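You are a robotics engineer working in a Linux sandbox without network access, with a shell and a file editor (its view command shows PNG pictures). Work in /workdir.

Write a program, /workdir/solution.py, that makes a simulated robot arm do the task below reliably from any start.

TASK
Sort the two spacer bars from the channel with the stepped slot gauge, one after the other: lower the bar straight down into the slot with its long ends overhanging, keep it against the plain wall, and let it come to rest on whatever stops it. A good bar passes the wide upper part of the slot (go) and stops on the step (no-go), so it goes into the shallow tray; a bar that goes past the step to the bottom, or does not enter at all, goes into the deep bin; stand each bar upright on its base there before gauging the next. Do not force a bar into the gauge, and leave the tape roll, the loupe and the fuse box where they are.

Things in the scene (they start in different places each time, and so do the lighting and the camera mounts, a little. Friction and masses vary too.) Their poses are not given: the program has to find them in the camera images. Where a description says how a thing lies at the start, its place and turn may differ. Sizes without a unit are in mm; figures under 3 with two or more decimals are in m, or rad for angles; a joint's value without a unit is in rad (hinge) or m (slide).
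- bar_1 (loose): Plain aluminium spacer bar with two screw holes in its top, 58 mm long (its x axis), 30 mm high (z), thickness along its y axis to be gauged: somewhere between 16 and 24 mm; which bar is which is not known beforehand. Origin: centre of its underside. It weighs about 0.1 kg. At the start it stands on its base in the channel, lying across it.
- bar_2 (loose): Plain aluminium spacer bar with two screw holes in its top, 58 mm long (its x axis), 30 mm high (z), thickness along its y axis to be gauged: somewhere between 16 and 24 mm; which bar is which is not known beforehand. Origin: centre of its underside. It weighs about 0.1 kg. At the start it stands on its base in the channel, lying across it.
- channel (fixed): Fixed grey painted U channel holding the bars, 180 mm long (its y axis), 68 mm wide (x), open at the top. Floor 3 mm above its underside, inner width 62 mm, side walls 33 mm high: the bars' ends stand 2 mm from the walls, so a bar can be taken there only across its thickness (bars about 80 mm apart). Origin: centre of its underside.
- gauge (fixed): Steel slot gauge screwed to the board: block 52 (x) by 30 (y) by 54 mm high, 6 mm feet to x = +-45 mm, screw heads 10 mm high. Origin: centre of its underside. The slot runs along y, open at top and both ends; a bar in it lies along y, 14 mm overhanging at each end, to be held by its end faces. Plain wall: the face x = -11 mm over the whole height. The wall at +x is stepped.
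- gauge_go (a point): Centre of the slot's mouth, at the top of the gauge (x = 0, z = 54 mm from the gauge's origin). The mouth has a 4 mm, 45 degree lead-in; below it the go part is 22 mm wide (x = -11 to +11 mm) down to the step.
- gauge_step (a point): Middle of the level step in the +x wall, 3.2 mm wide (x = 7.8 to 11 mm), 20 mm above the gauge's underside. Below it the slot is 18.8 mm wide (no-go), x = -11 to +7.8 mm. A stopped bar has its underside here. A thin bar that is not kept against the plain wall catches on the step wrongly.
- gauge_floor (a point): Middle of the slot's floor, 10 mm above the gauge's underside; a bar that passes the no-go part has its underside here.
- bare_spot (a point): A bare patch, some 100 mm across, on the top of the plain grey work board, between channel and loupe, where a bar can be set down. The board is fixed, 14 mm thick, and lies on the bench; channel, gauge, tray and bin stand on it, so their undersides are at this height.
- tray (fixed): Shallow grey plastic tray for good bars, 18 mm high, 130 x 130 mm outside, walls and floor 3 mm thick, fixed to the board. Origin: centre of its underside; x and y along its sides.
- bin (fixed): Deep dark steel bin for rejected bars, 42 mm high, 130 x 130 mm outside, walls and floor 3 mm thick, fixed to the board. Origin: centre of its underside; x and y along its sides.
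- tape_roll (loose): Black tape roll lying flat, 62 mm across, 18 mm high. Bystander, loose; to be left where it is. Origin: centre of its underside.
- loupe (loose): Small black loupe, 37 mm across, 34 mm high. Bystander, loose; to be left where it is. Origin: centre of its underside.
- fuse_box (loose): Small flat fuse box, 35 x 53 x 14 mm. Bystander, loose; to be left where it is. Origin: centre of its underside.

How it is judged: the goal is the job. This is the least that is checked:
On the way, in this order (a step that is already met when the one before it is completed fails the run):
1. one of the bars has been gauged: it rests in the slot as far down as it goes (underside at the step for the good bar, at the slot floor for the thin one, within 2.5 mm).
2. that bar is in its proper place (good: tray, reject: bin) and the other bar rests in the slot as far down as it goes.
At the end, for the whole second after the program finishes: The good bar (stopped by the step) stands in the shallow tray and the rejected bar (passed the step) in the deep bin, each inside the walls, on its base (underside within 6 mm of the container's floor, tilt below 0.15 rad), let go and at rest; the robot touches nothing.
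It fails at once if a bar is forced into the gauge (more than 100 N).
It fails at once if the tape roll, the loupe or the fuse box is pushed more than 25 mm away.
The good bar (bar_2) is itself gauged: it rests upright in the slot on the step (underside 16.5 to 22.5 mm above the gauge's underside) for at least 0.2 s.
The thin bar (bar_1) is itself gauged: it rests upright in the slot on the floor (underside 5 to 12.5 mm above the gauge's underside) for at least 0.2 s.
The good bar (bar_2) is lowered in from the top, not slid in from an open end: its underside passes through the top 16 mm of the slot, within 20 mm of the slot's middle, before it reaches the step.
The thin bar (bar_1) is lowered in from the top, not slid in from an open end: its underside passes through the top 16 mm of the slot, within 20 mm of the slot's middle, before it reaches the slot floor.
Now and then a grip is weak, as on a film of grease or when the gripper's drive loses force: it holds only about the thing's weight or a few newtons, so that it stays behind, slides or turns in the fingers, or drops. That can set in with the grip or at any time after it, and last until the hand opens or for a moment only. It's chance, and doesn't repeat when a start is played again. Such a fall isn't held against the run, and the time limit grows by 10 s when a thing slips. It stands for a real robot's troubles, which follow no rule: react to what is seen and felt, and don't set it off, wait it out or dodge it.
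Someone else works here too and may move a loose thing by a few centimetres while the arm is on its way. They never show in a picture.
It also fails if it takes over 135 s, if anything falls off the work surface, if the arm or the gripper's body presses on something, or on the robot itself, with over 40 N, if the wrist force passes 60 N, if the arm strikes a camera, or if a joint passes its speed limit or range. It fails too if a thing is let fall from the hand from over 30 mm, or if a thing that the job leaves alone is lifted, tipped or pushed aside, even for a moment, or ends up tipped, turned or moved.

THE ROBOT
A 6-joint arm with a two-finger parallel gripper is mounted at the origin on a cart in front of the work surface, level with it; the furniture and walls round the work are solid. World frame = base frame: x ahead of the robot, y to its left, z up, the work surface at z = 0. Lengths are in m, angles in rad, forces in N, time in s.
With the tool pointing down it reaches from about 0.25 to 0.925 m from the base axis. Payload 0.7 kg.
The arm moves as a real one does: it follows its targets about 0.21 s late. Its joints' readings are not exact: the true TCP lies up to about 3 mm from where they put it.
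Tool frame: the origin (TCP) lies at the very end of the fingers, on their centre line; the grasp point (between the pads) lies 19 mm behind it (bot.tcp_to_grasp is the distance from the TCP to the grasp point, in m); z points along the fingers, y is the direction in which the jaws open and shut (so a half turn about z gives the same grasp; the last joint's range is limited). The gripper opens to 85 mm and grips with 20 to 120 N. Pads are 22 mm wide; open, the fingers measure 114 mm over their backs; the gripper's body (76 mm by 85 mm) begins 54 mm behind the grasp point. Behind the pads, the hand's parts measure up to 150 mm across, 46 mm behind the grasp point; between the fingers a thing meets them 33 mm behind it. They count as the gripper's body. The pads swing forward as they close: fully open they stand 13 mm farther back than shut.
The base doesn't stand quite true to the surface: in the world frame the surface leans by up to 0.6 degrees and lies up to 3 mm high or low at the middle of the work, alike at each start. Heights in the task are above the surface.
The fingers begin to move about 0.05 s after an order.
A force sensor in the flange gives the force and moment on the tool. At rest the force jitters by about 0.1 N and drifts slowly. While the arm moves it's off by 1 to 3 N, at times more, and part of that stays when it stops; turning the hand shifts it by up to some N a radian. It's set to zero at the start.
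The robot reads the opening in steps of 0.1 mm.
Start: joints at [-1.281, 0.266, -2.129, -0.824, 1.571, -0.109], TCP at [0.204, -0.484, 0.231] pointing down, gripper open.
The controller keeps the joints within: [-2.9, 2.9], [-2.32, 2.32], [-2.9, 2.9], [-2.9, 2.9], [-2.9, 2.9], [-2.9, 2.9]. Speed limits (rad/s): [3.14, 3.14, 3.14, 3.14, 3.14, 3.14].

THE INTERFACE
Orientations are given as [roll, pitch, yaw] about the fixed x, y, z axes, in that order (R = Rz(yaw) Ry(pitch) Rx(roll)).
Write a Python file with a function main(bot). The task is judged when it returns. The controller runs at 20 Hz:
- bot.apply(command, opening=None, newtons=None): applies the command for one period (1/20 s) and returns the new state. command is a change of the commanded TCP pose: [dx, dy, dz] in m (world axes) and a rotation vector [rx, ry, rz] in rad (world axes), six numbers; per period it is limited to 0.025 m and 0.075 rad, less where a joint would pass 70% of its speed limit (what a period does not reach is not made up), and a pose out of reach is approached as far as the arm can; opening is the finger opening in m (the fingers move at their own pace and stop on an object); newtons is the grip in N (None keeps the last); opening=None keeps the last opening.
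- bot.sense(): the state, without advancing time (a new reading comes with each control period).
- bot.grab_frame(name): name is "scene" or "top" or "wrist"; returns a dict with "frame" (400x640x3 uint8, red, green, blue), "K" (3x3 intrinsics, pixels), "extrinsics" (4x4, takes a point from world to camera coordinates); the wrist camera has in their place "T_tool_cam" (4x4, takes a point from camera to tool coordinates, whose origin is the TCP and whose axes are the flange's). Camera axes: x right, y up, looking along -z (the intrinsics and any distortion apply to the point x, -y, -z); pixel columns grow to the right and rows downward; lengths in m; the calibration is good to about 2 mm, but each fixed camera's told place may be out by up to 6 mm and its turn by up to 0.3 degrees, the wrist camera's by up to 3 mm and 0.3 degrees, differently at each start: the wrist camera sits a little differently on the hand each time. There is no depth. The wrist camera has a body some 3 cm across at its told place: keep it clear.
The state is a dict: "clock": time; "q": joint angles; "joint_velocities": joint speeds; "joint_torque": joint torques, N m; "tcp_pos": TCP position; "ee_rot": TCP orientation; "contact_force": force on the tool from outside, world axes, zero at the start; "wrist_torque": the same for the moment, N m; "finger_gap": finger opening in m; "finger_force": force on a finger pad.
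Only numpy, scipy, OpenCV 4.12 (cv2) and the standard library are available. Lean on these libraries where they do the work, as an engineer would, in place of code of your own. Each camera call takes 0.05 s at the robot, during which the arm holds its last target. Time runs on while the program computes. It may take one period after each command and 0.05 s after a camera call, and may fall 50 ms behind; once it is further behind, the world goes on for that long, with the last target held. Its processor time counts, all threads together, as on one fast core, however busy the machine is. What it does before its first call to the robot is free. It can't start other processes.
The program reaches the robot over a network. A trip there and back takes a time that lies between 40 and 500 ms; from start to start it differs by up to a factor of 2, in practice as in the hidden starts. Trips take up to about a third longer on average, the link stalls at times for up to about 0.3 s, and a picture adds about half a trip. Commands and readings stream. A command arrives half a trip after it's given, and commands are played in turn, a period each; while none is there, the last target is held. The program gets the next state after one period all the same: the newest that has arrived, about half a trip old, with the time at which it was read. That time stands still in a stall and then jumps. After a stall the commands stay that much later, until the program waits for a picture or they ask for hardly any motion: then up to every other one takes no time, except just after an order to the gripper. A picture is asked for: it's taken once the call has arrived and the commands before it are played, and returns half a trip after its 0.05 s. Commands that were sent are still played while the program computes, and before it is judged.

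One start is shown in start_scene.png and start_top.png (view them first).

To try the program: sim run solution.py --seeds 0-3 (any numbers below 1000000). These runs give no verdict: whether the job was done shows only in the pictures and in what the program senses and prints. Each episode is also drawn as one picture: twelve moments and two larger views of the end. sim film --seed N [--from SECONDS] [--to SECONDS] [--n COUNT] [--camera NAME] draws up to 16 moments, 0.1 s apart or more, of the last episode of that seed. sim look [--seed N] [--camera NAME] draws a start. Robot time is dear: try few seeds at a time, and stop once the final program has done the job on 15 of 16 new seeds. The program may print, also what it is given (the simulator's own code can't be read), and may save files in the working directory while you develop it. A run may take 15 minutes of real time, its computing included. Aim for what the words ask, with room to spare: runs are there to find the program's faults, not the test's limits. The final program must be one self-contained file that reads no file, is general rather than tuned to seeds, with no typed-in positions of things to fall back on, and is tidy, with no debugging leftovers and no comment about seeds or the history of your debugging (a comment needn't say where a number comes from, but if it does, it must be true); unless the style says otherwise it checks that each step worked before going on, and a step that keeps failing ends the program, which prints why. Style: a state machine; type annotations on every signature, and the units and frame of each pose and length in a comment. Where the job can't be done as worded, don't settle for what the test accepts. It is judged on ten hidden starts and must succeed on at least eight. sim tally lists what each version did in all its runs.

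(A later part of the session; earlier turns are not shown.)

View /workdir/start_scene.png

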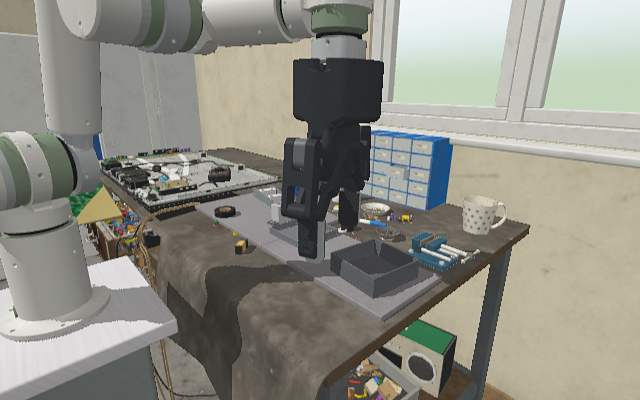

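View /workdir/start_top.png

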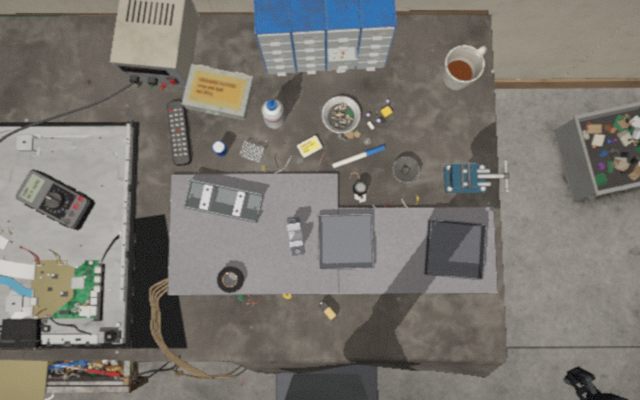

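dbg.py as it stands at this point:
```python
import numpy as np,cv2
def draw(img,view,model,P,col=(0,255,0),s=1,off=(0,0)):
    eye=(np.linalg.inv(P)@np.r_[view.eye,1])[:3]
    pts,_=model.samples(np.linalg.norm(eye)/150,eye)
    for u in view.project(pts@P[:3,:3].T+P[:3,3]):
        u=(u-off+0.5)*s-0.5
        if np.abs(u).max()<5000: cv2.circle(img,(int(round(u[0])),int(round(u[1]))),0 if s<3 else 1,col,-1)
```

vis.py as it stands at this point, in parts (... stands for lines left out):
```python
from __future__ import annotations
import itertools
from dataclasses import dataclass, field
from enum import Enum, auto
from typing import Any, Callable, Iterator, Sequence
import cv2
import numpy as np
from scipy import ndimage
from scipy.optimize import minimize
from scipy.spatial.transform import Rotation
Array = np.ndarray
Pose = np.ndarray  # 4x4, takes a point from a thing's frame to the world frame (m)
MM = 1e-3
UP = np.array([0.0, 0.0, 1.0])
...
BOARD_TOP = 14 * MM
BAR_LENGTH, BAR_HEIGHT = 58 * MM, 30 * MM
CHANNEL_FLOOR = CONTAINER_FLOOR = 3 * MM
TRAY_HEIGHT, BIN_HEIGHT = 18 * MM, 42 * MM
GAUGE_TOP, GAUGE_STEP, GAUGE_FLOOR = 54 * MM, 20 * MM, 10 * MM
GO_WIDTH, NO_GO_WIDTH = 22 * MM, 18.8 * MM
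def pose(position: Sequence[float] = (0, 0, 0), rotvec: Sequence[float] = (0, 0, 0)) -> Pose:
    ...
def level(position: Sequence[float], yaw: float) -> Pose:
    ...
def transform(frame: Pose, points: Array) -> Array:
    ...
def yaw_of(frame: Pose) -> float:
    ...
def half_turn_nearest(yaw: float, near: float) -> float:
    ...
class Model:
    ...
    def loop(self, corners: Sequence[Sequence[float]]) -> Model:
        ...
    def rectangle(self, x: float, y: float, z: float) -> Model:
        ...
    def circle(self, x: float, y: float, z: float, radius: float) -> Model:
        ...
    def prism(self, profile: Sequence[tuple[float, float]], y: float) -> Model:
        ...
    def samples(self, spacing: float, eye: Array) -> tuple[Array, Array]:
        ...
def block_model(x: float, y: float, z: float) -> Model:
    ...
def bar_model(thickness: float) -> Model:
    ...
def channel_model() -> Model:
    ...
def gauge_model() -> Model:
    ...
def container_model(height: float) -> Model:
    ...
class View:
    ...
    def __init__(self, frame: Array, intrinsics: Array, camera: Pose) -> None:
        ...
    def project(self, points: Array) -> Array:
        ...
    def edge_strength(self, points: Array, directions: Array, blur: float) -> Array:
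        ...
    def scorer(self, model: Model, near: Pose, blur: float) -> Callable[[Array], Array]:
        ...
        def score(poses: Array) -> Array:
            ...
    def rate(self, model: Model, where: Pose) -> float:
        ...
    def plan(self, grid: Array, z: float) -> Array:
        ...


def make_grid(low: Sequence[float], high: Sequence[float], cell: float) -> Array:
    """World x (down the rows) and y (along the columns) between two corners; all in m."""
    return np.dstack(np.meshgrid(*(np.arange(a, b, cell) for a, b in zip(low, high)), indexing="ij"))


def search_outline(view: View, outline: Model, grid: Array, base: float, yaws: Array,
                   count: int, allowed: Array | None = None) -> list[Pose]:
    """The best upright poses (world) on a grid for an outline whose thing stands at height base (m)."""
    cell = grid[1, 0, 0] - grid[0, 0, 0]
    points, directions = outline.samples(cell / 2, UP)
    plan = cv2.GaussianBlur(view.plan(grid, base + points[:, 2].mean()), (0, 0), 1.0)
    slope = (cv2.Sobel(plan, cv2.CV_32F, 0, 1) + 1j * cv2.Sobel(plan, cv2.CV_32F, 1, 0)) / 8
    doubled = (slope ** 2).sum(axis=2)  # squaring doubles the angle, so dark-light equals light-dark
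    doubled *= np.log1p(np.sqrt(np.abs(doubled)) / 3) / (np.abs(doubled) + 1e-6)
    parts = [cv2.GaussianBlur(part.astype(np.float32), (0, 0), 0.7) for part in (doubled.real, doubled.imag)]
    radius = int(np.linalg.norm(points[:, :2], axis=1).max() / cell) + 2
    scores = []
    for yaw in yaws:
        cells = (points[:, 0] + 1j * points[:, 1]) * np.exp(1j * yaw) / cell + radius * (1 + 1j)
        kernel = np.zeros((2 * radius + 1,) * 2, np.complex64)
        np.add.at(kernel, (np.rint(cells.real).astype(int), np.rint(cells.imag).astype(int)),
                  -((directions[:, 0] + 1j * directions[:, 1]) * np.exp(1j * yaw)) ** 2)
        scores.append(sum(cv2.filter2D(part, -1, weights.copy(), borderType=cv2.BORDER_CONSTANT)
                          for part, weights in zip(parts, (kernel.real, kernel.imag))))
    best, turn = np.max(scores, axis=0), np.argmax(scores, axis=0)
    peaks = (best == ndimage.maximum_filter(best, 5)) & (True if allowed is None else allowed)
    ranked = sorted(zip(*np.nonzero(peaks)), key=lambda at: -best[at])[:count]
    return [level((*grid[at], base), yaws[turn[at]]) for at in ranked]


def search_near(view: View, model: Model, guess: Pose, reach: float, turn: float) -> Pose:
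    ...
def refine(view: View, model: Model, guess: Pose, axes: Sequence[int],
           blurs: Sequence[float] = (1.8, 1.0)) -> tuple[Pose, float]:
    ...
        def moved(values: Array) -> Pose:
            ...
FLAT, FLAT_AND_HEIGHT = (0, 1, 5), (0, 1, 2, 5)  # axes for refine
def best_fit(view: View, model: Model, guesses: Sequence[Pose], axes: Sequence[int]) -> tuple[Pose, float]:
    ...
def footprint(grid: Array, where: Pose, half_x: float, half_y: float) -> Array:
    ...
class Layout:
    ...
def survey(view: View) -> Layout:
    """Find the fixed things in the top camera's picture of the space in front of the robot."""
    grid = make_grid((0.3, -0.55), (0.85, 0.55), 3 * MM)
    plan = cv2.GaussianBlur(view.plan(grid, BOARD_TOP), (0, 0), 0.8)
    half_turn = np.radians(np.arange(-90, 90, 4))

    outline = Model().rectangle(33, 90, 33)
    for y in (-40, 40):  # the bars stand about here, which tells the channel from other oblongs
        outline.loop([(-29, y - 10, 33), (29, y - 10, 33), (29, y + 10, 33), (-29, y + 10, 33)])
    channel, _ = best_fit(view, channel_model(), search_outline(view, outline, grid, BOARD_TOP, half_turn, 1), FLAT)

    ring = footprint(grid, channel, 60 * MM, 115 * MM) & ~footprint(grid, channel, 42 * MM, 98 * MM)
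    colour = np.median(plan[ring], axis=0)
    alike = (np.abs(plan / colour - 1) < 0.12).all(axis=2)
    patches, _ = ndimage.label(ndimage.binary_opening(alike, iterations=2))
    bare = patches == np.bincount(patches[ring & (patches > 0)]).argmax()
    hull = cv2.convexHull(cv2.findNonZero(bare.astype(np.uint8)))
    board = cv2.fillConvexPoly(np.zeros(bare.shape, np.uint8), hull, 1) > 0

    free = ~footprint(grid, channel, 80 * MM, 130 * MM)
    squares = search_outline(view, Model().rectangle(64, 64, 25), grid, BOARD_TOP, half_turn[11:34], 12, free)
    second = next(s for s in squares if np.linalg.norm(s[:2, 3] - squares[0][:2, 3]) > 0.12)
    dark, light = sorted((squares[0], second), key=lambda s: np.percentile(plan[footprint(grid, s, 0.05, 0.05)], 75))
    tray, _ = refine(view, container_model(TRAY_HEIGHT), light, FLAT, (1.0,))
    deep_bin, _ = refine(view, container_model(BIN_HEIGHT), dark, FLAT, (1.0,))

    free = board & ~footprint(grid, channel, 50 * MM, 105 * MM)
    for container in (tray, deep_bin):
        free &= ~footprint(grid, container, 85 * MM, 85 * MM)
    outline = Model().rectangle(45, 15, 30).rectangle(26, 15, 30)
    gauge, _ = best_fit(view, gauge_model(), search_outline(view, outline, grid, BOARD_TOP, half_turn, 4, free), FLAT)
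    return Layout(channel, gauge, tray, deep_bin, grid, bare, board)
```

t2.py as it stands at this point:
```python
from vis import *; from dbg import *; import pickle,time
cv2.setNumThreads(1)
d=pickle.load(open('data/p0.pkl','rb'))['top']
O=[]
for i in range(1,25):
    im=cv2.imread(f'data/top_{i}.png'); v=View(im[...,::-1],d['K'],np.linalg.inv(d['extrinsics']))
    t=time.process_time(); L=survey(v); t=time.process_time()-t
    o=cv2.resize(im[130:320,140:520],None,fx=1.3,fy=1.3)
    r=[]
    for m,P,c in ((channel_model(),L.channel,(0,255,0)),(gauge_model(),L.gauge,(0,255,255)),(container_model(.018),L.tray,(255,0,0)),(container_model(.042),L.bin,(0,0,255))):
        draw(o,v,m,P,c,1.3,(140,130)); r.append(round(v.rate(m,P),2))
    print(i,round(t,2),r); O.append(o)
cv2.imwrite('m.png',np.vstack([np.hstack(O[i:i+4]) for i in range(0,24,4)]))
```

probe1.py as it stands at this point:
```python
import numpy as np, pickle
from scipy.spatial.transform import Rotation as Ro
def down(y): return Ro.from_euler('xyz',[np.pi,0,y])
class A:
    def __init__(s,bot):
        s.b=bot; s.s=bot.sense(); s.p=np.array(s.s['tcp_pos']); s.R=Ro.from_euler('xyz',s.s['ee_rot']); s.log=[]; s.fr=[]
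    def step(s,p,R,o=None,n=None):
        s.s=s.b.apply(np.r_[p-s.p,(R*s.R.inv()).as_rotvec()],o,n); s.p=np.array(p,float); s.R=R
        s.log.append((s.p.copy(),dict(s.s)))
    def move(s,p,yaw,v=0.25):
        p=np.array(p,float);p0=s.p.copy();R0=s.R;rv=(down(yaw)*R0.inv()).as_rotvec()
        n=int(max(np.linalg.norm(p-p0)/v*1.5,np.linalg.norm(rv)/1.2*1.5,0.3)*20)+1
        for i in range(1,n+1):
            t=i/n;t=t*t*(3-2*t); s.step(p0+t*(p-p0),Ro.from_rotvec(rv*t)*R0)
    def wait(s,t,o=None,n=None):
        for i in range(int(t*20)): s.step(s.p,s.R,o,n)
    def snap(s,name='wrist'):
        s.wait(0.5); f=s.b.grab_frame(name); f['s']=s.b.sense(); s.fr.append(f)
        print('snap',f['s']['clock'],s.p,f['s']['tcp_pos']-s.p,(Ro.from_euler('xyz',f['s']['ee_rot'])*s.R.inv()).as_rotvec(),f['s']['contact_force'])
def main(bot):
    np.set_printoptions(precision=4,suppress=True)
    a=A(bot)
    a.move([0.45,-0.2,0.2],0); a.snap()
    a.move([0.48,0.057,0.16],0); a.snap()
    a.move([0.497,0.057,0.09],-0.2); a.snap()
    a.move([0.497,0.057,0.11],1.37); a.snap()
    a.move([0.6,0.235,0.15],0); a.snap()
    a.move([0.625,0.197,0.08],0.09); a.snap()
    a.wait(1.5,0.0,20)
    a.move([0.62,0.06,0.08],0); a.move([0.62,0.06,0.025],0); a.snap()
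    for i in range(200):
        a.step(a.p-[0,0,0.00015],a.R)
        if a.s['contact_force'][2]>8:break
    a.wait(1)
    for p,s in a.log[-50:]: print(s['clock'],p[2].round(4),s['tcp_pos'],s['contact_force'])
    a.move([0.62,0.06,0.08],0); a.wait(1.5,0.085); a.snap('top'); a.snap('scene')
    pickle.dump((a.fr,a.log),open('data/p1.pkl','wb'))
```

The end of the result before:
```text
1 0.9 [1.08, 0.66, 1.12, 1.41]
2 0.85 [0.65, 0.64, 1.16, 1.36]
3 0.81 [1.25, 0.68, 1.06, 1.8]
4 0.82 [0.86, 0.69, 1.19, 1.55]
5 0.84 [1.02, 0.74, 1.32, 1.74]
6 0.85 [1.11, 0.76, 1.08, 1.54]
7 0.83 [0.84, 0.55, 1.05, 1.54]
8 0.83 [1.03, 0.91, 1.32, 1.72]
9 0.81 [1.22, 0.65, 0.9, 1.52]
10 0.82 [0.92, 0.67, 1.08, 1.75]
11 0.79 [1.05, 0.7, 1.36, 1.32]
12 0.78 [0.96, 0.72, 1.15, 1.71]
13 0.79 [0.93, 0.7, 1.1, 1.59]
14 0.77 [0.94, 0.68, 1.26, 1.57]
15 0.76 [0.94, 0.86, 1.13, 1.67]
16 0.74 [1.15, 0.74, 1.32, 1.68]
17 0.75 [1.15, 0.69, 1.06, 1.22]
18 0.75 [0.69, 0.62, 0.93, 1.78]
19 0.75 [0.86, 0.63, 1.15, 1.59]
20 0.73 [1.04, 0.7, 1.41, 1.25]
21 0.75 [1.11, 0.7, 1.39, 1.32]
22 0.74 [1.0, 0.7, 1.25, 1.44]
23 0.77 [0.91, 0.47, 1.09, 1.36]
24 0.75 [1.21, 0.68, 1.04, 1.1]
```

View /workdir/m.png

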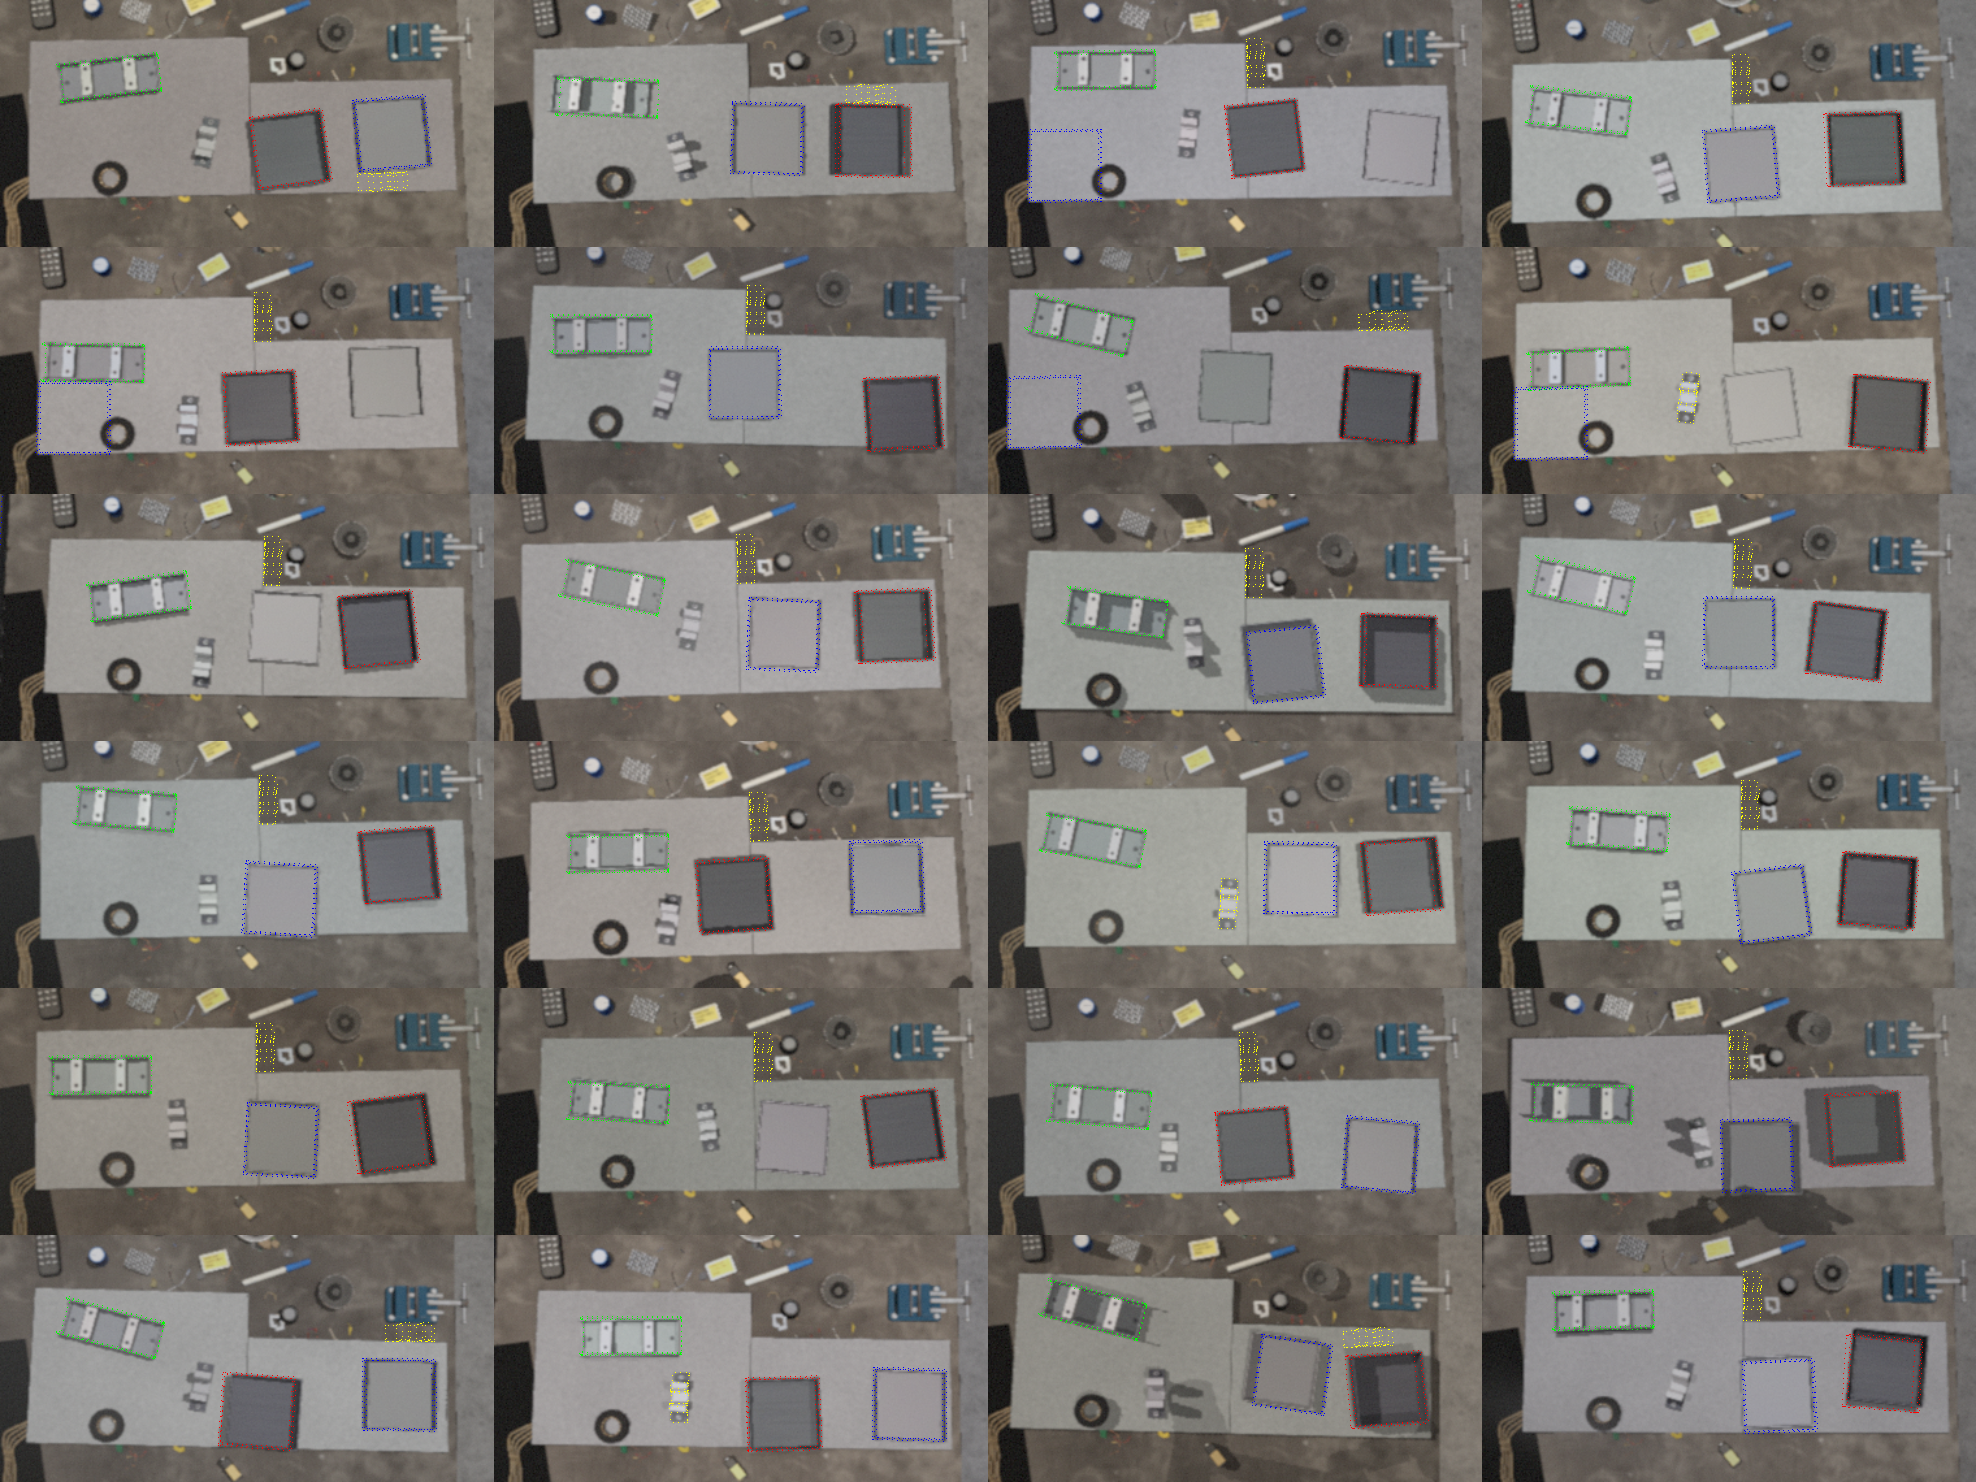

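```bash
cd /workdir; python3 - <<'E'
s=open('vis.py').read()
old=s[s.index("    plan = cv2.GaussianBlur(view.plan(grid, base + points"):s.index("    radius = int(np.linalg.norm(points[:, :2]")]
new='''    plan = cv2.GaussianBlur(view.plan(grid, base + points[:, 2].mean()), (0, 0), 0.6)
    slope = (cv2.Sobel(plan, cv2.CV_32F, 0, 1) + 1j * cv2.Sobel(plan, cv2.CV_32F, 1, 0)) / 8
    doubled = (slope ** 2).sum(axis=2)  # squaring doubles the angle, so dark-light equals light-dark
    doubled = ndimage.gaussian_filter(doubled, 0.8)
    doubled /= np.abs(doubled) + 15  # a faint edge counts nearly as much as a hard one
    parts = [part.astype(np.float32) for part in (doubled.real, doubled.imag)]
'''
s=s.replace(old,new)
s=s.replace('''    best, turn = np.max(scores, axis=0), np.argmax(scores, axis=0)
    peaks = (best == ndimage.maximum_filter(best, 5)) & (True if allowed is None else allowed)
    ranked = sorted(zip(*np.nonzero(peaks)), key=lambda at: -best[at])[:count]
    return [level((*grid[at], base), yaws[turn[at]]) for at in ranked]
''','''    return best_peaks(scores, grid, base, yaws, count, allowed)


def search_gauge(plan: Array, grid: Array, yaws: Array, allowed: Array) -> list[Pose]:
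    """Likely poses (world) of the gauge in a plan: a light block between two dark feet, on the light board."""
    grey, cell = plan.mean(axis=2), grid[1, 0, 0] - grid[0, 0, 0]
    window = make_grid((-20 * cell, -20 * cell), (20.5 * cell, 20.5 * cell), cell)
    scores = []
    for yaw in yaws:
        def mean(x: float, half_x: float) -> Array:
            mask = footprint(window, level((0, 0, 0), yaw) @ pose((x * MM, 0, 0)), half_x * MM, 14 * MM)
            return cv2.filter2D(grey, -1, (mask / mask.sum()).astype(np.float32))

        block = mean(0, 25)
        scores.append(np.minimum(*(np.minimum(block, mean(54 * side, 5)) - mean(37 * side, 8) for side in (-1, 1))))
    return best_peaks(scores, grid, BOARD_TOP, yaws, 3, allowed)
''')
s=s.replace('''def search_outline(view''','''def best_peaks(scores: Sequence[Array], grid: Array, base: float, yaws: Array,
               count: int, allowed: Array | None) -> list[Pose]:
    """Poses (world, at height base in m) at the highest peaks of score maps, one map for each yaw."""
    best, turn = np.max(scores, axis=0), np.argmax(scores, axis=0)
    peaks = (best == ndimage.maximum_filter(best, 5)) & (True if allowed is None else allowed)
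    cells = np.argwhere(peaks)[np.argsort(-best[peaks])[:count]]
    return [level((*grid[row, column], base), yaws[turn[row, column]]) for row, column in cells]


def search_outline(view''')
s=s.replace('''    hull = cv2.convexHull(cv2.findNonZero(bare.astype(np.uint8)))
    board = cv2.fillConvexPoly(np.zeros(bare.shape, np.uint8), hull, 1) > 0
''','''    board = ndimage.binary_fill_holes(cv2.morphologyEx(bare.astype(np.uint8), cv2.MORPH_CLOSE, np.ones((25, 25))))
''')
s=s.replace('''    outline = Model().rectangle(45, 15, 30).rectangle(26, 15, 30)
    gauge, _ = best_fit(view, gauge_model(), search_outline(view, outline, grid, BOARD_TOP, half_turn, 4, free), FLAT)
''','''    gauge = search_gauge(plan, grid, half_turn[::2], free)[0]
    gauge, _ = refine(view, gauge_model(), gauge, FLAT, (1.0,))
''')
open('vis.py','w').write(s)
E
OMP_NUM_THREADS=1 python3 t2.py | head -3
```

View /workdir/m.png

```text
1 0.82 [1.01, -0.02, 1.07, 1.34]
2 0.8 [0.65, 0.34, 1.16, 1.57]
3 0.8 [1.27, 0.78, 0.94, 1.8]
```

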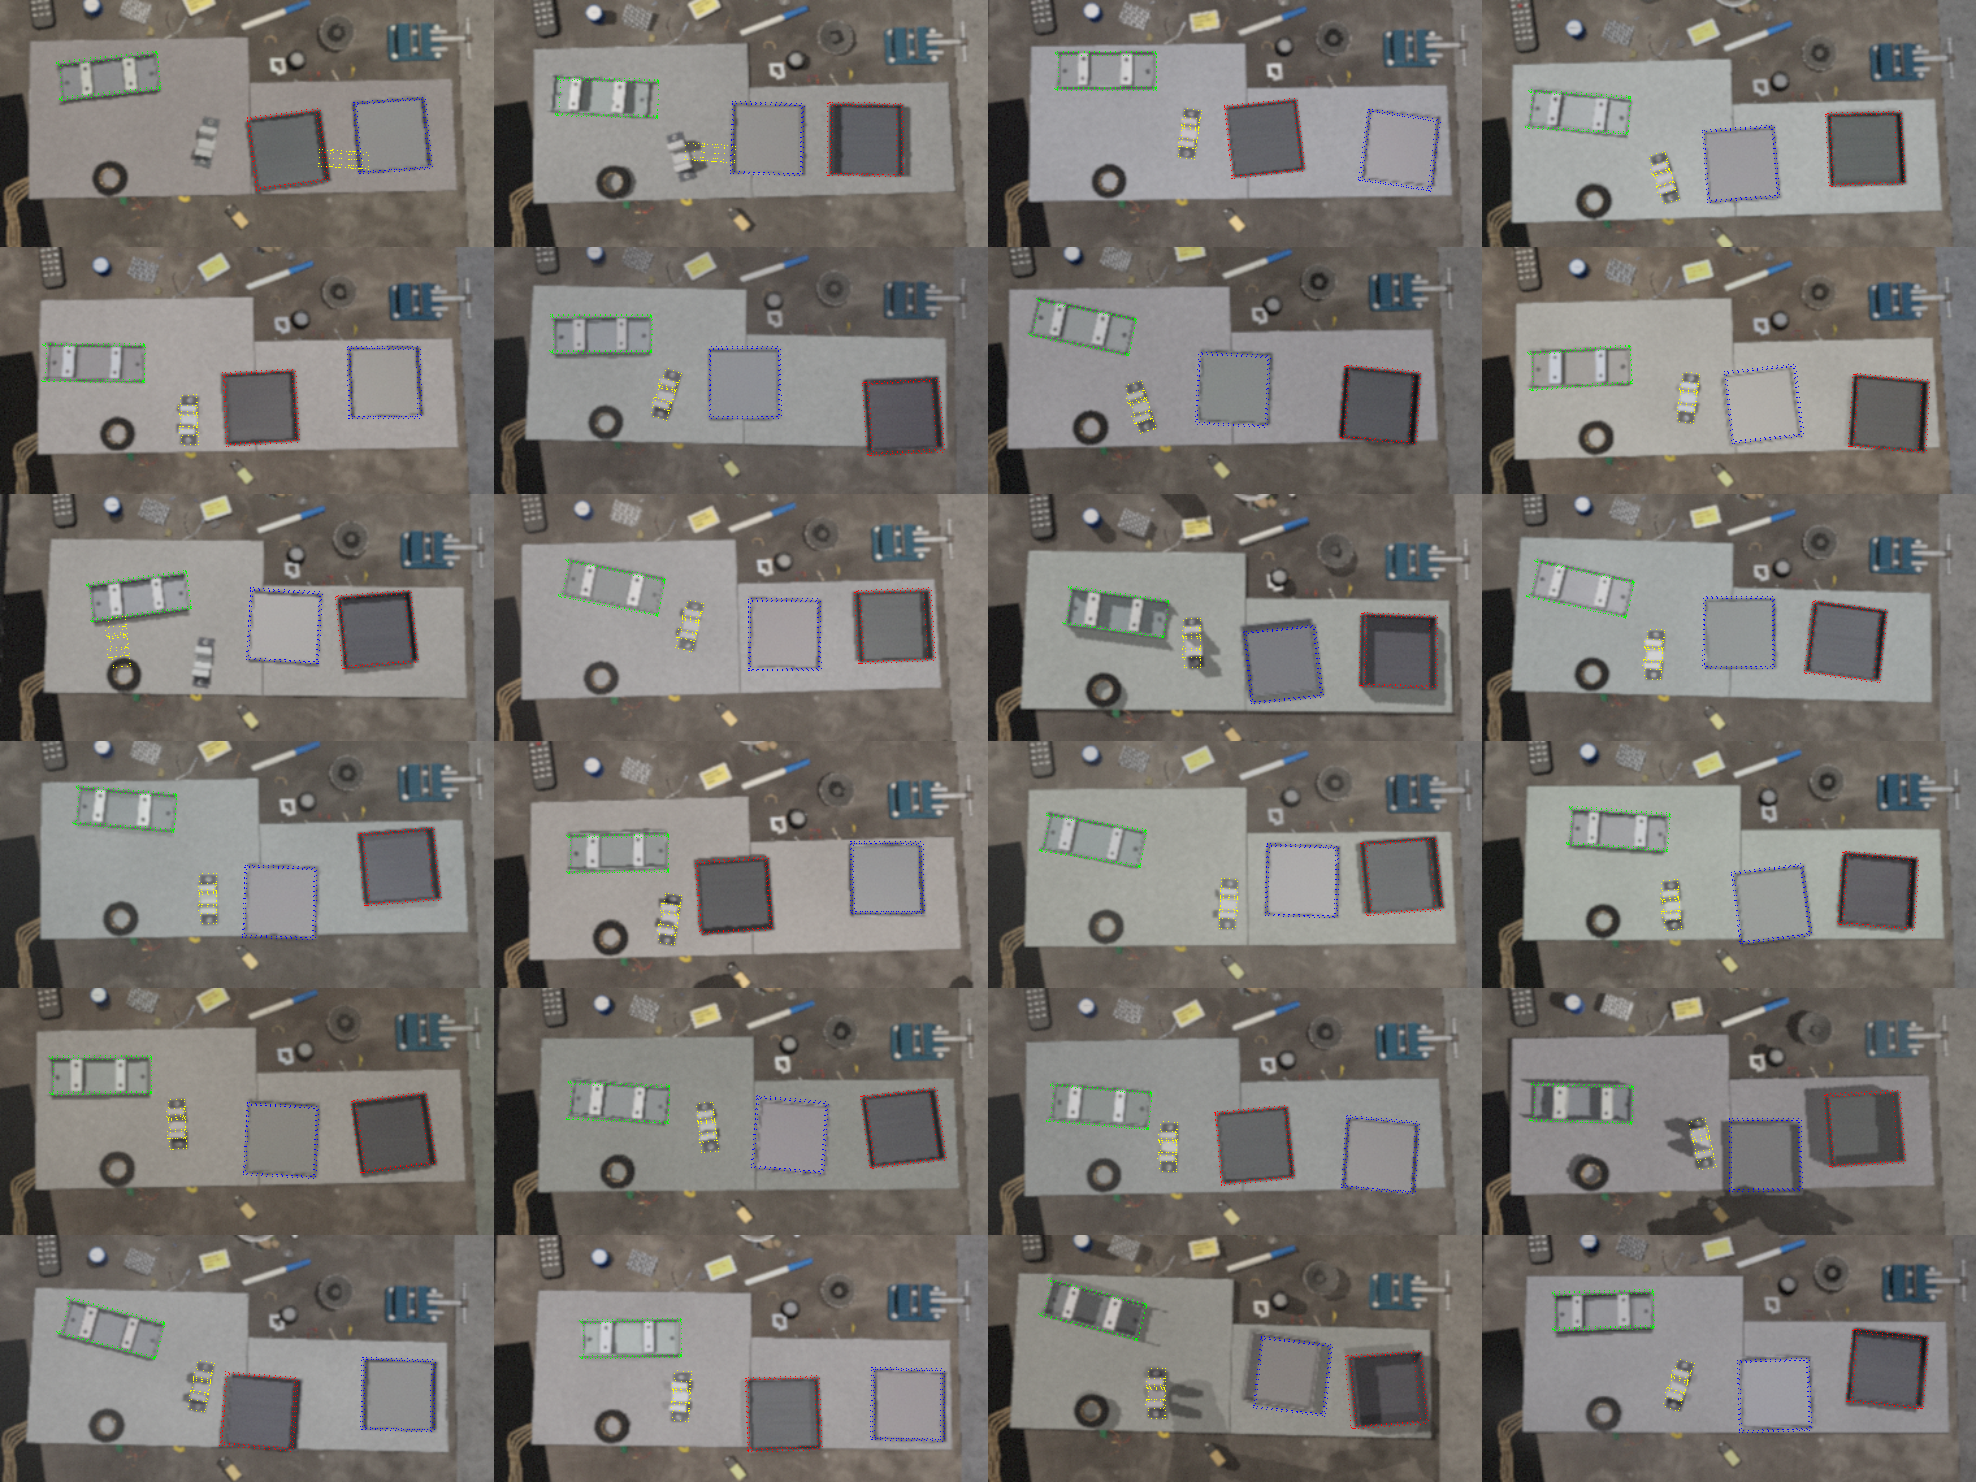

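```bash
cd /workdir; python3 - <<'E'
s=open('vis.py').read()
s=s.replace('''    gauge = search_gauge(plan, grid, half_turn[::2], free)[0]
    gauge, _ = refine(view, gauge_model(), gauge, FLAT, (1.0,))
''','''    gauge, _ = best_fit(view, gauge_model(), search_gauge(plan, grid, half_turn[::2], free), FLAT)
''').replace("yaws, 3, allowed","yaws, 5, allowed")
s=s.replace('''    free = board & ~footprint(grid, channel, 50 * MM, 105 * MM)''','''    free = ndimage.binary_erosion(board, iterations=8) & ~footprint(grid, channel, 60 * MM, 115 * MM)''')
open('vis.py','w').write(s)
E
OMP_NUM_THREADS=1 python3 t2.py | awk '{printf "%s ",$4}'
cat > t3.py <<'E'
from vis import *; from dbg import *; import pickle,time
np.set_printoptions(precision=2,suppress=True)
cv2.setNumThreads(1)
d=pickle.load(open('data/p0.pkl','rb'))['top']
L=survey(View(d['frame'],d['K'],np.linalg.inv(d['extrinsics'])))
fr,log=pickle.load(open('data/p1.pkl','rb'))
def V(f):
    T=pose(f['s']['tcp_pos'],Rotation.from_euler('xyz',f['s']['ee_rot']).as_rotvec())
    return View(f['frame'],f['K'],T@f['T_tool_cam'])
O=[]
def show(i,v,m,P,sc,t):
    print(i,P[:3,3]*1e3,round(np.degrees(yaw_of(P)),2),round(sc,3),round(time.process_time()-t,2))
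    c=v.project(P[:3,3]+[0,0,.02]); x0=int(np.clip(c[0]-100,0,440)); y0=int(np.clip(c[1]-100,0,200))
    o=cv2.convertScaleAbs(cv2.resize(v.image[y0:y0+200,x0:x0+200,::-1],None,fx=2.9,fy=2.9,interpolation=cv2.INTER_CUBIC),alpha=1.4); draw(o,v,m,P,(0,0,255),2.9,(x0,y0)); O.append(o)
print(L.gauge[:3,3],yaw_of(L.gauge))
for i in (1,2,3):
    v=V(fr[i]);t=time.process_time();m=gauge_model()
    P,sc=refine(v,m,search_near(v,m,L.gauge,.016,.15),FLAT_AND_HEIGHT); show(i,v,m,P,sc,t); print('  flipped',v.rate(m,P@level((0,0,0),np.pi)))
for i in (4,5):
    v=V(fr[i]);t=time.process_time();m=bar_model(.02)
    c=L.channel[:2,3]
    for g in search_outline(v,Model().rectangle(29,10,30),make_grid(c-.1,c+.1,.002),.017,np.radians(np.arange(-90,90,6)),2):
        P,sc=refine(v,m,g,FLAT_AND_HEIGHT); show(i,v,m,P,sc,t); print([round(v.rate(bar_model(k*MM),P),2) for k in range(16,25)])
v=V(fr[0])
for h,P in ((.018,L.tray),(.042,L.bin)):
    t=time.process_time();m=container_model(h);print(P[:3,3]);P,sc=refine(v,m,search_near(v,m,P,.024,.1),FLAT); show(0,v,m,P,sc,t)
cv2.imwrite('m2.png',np.vstack([np.hstack(O[i:i+3]) for i in range(0,9,3)]))
E
OMP_NUM_THREADS=1 python3 t3.py
```

View /workdir/m2.png

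```text
0.73, 0.69, 0.78, 0.94, 0.8, 0.72, 0.91, 0.91, 0.73, 0.68, 0.68, 0.88, 0.76, 0.92, 0.86, 0.82, 0.81, 0.79, 0.93, 0.53, 0.59, 0.7, 0.73, 0.74, [0.5  0.06 0.01] -0.19270693673275696
1 [499.84  52.12  13.71] -12.66 1.213 0.07
  flipped 1.1584811210632324
2 [500.27  52.1   16.02] -12.93 1.087 0.09
  flipped 0.9907417893409729
3 [499.65  46.55  15.2 ] -13.54 0.872 0.09
  flipped 0.7497567534446716
4 [624.17 187.84  16.84] 5.13 1.614 0.07
[1.1, 1.36, 1.51, 1.61, 1.61, 1.54, 1.36, 1.11, 0.84]
4 [616.13 268.37   9.31] 4.95 1.138 0.1
[1.27, 1.33, 1.35, 1.28, 1.14, 0.94, 0.73, 0.54, 0.5]
5 [624.34 186.88  17.65] 5.21 1.279 0.07
[0.2, 0.48, 0.8, 1.12, 1.28, 1.17, 0.95, 0.69, 0.55]
5 [632.71 274.89  35.42] 4.53 0.69 0.1
[0.16, 0.32, 0.5, 0.64, 0.69, 0.63, 0.49, 0.35, 0.28]
[ 0.5  -0.28  0.01]
0 [ 506.39 -288.11   14.  ] 3.14 1.423 0.29
[ 0.48 -0.09  0.01]
0 [483.28 -95.72  14.  ] 6.0 1.241 0.19
```

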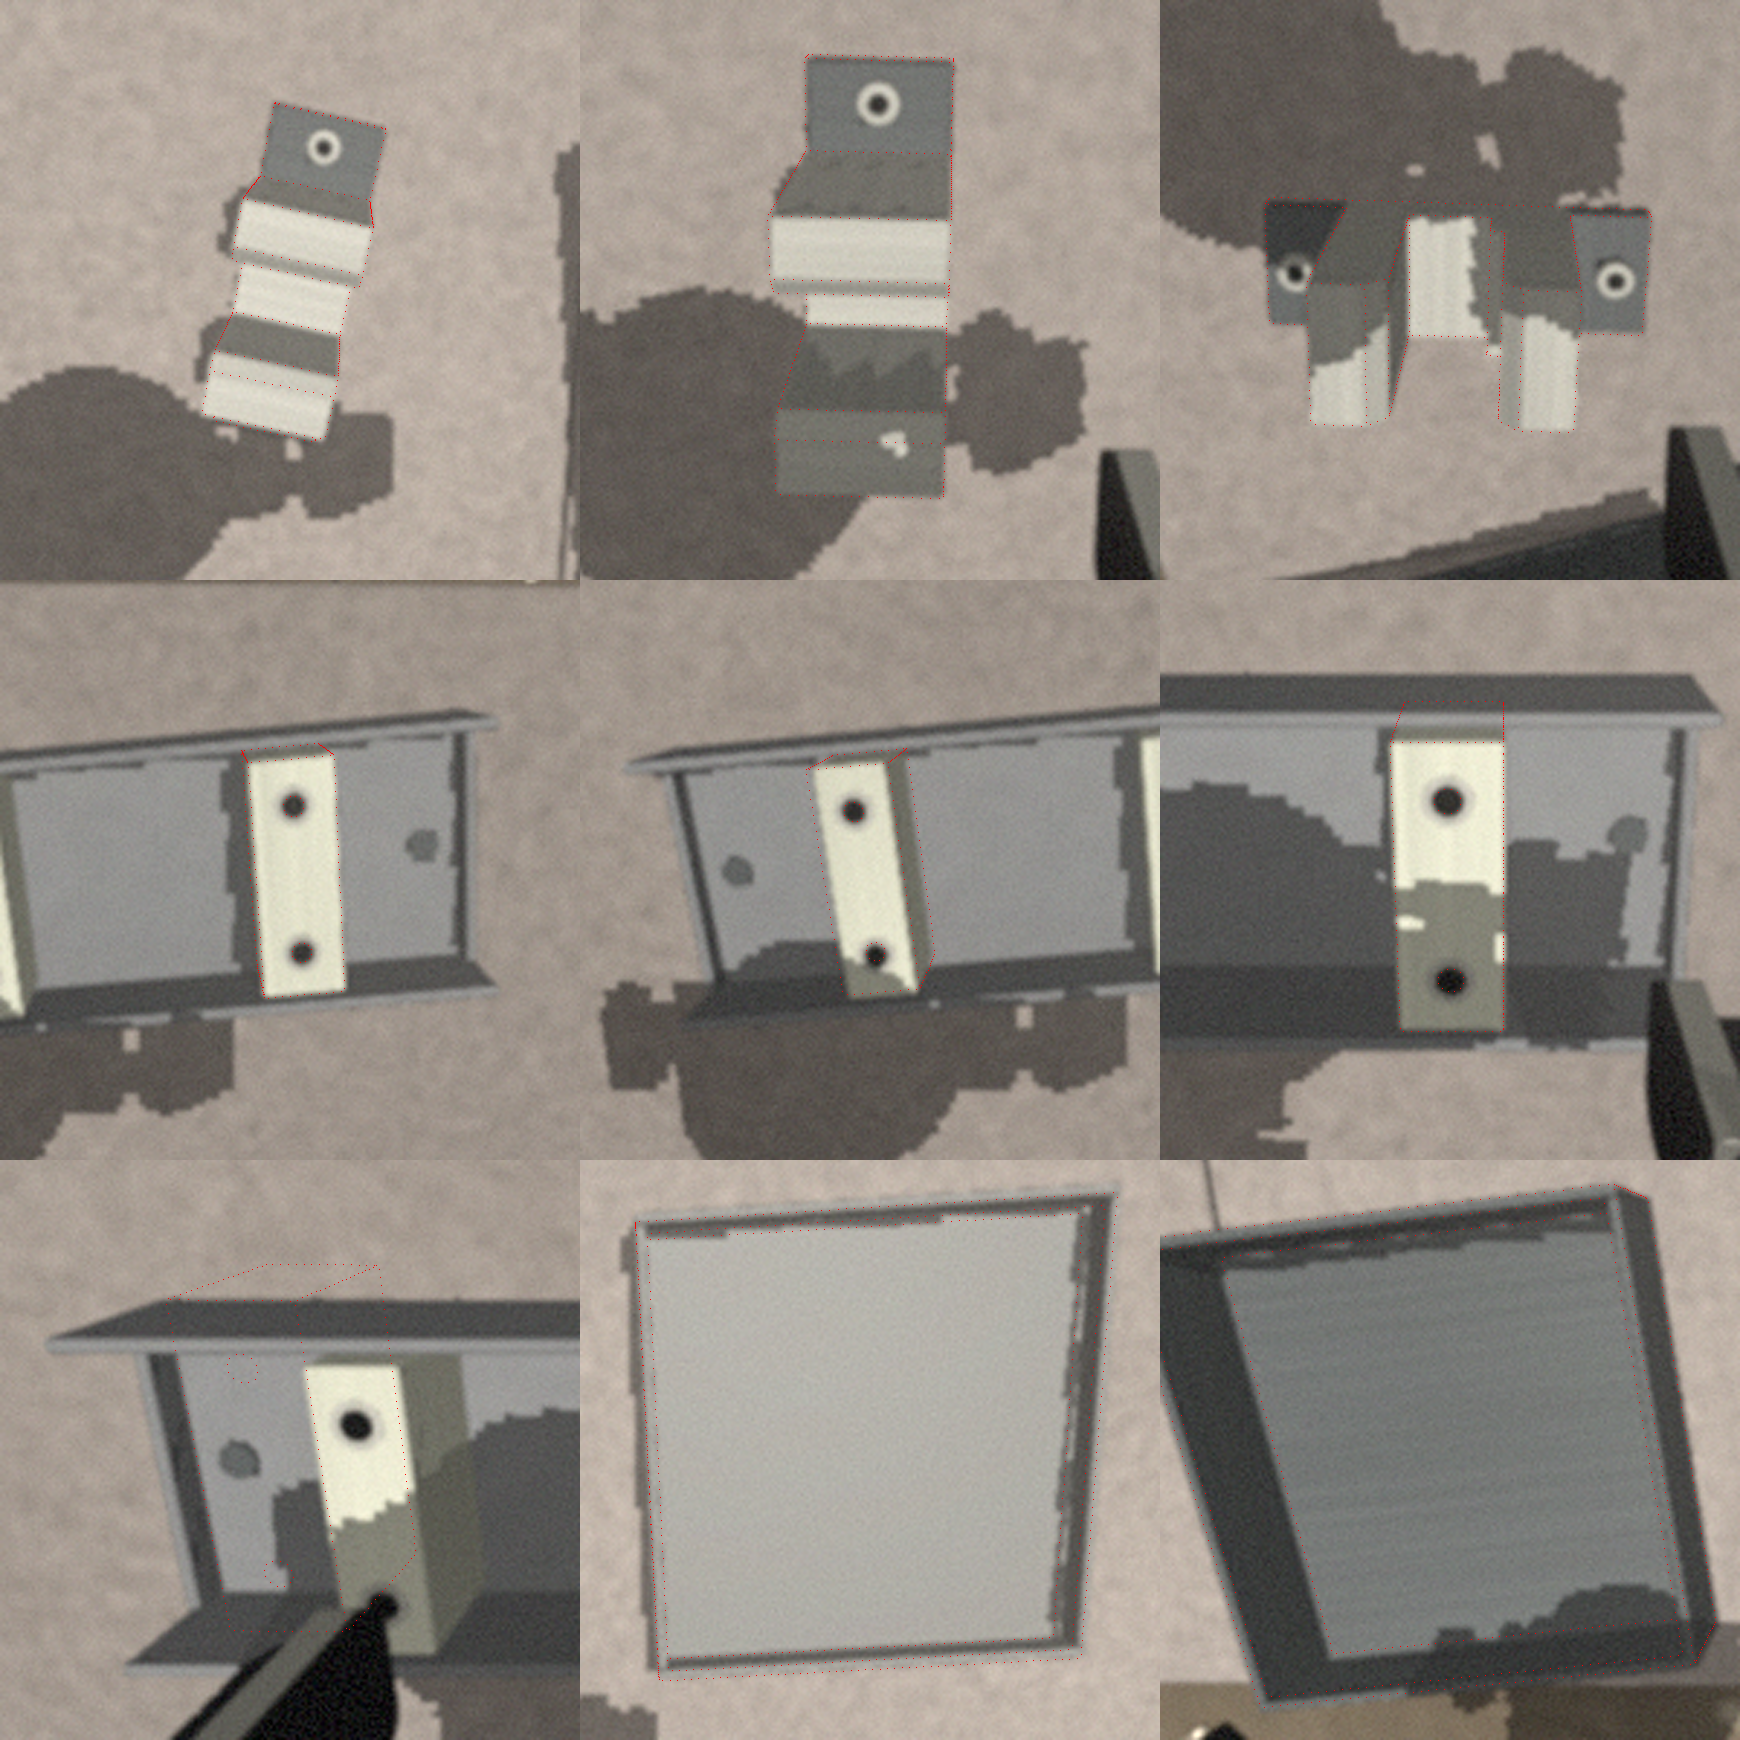

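```bash
cd /workdir; cat >> t3.py <<'E'
print('screws')
for i in (2,3):
    v=V(fr[i]);m=gauge_model();P,sc=refine(v,m,search_near(v,m,L.gauge,.016,.15),FLAT_AND_HEIGHT)
    r=[(v.rate(Model().circle(x,0,10,r),P),x,r) for x in np.arange(33,40,.25) for r in np.arange(1,5.5,.25)]
    print(max(a for a in r if a[2]<2.8),max(a for a in r if a[2]>3))
v=V(fr[5]);m=bar_model(.02);P,sc=refine(v,m,level((.624,.187,.017),.09),FLAT_AND_HEIGHT)
print(max((v.rate(Model().circle(x,0,30,r).circle(-x,0,30,r),P),x,r) for x in np.arange(16,20,.25) for r in np.arange(1,4,.25)))
for p,s in log:
    if 4<s['clock']<5.6: print(s['clock'],p*1e3,(s['tcp_pos']-p)*1e3,np.abs(s['joint_velocities']).max().round(3),s['contact_force'])
E
OMP_NUM_THREADS=1 python3 t3.py | sed -n '/screws/,$p'
```

```text
screws
(2.2071380615234375, np.float64(36.75), np.float64(2.0)) (1.943228840827942, np.float64(36.75), np.float64(4.5))
(1.9576730728149414, np.float64(37.25), np.float64(2.25)) (1.9278854131698608, np.float64(37.25), np.float64(4.75))
(2.2895750999450684, np.float64(18.0), np.float64(2.75))
4.05 [469.17 -35.78 174.44] [ -11.61 -109.71   17.75] 0.391 [1.83 5.21 0.25]
4.0833 [470.51 -24.32 172.66] [ -12.08 -114.62   18.85] 0.409 [ 1.66  4.34 -0.16]
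4.1333 [471.8  -13.23 170.93] [ -11.99 -115.38   19.43] 0.435 [1.93 4.7  0.34]
4.1833 [473.04  -2.61 169.28] [ -11.87 -115.19   19.6 ] 0.456 [1.45 4.02 0.15]
4.2333 [474.22   7.45 167.71] [ -11.68 -114.01   19.48] 0.474 [ 2.22  3.85 -0.54]
4.2833 [475.31  16.84 166.25] [ -11.4  -111.9    19.18] 0.488 [ 1.79  4.96 -0.32]
4.35 [476.32  25.49 164.9 ] [ -10.55 -104.92   18.11] 0.499 [2.25 4.36 0.74]
4.4 [477.23  33.28 163.69] [ -10.08 -100.89   17.48] 0.502 [1.52 4.95 1.5 ]
4.45 [478.03  40.14 162.62] [ -9.5  -95.95  16.72] 0.5 [1.37 4.42 0.73]
4.4917 [478.71  45.96 161.72] [ -9.05 -92.04  16.12] 0.496 [1.83 5.61 0.73]
4.5417 [479.26  50.65 160.99] [ -8.3  -85.23  15.05] 0.486 [2.57 4.77 0.91]
4.5917 [479.66  54.11 160.45] [ -7.45 -77.48  13.84] 0.472 [1.73 4.05 0.73]
4.65 [479.91  56.26 160.11] [ -6.42 -67.02  12.16] 0.45 [2.9  3.88 0.44]
4.6917 [480.  57. 160.] [ -5.92 -59.14  10.72] 0.431 [ 2.82  3.67 -0.69]
4.7333 [480.  57. 160.] [ -5.58 -50.91   9.1 ] 0.407 [2.43 4.9  0.98]
4.7833 [480.  57. 160.] [ -5.44 -41.62   7.14] 0.377 [ 1.96  4.32 -0.38]
4.8333 [480.  57. 160.] [ -5.55 -33.11   5.2 ] 0.342 [1.85 5.02 0.4 ]
4.8917 [480.  57. 160.] [ -5.6  -24.28   3.22] 0.297 [ 1.69  4.87 -0.51]
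4.9333 [480.  57. 160.] [ -5.05 -18.83   2.32] 0.259 [ 1.16  4.88 -0.24]
4.9833 [480.  57. 160.] [ -3.95 -13.3    1.66] 0.211 [0.96 4.04 0.82]
5.05 [480.  57. 160.] [-2.56 -7.73  1.11] 0.143 [1.05 5.1  0.02]
5.0917 [480.  57. 160.] [-1.94 -5.32  0.85] 0.106 [1.49 5.18 0.35]
5.1417 [480.  57. 160.] [-1.4  -3.39  0.62] 0.071 [2.2  4.86 0.54]
5.2 [480.  57. 160.] [-0.95 -2.04  0.51] 0.043 [1.73 5.08 0.19]
```

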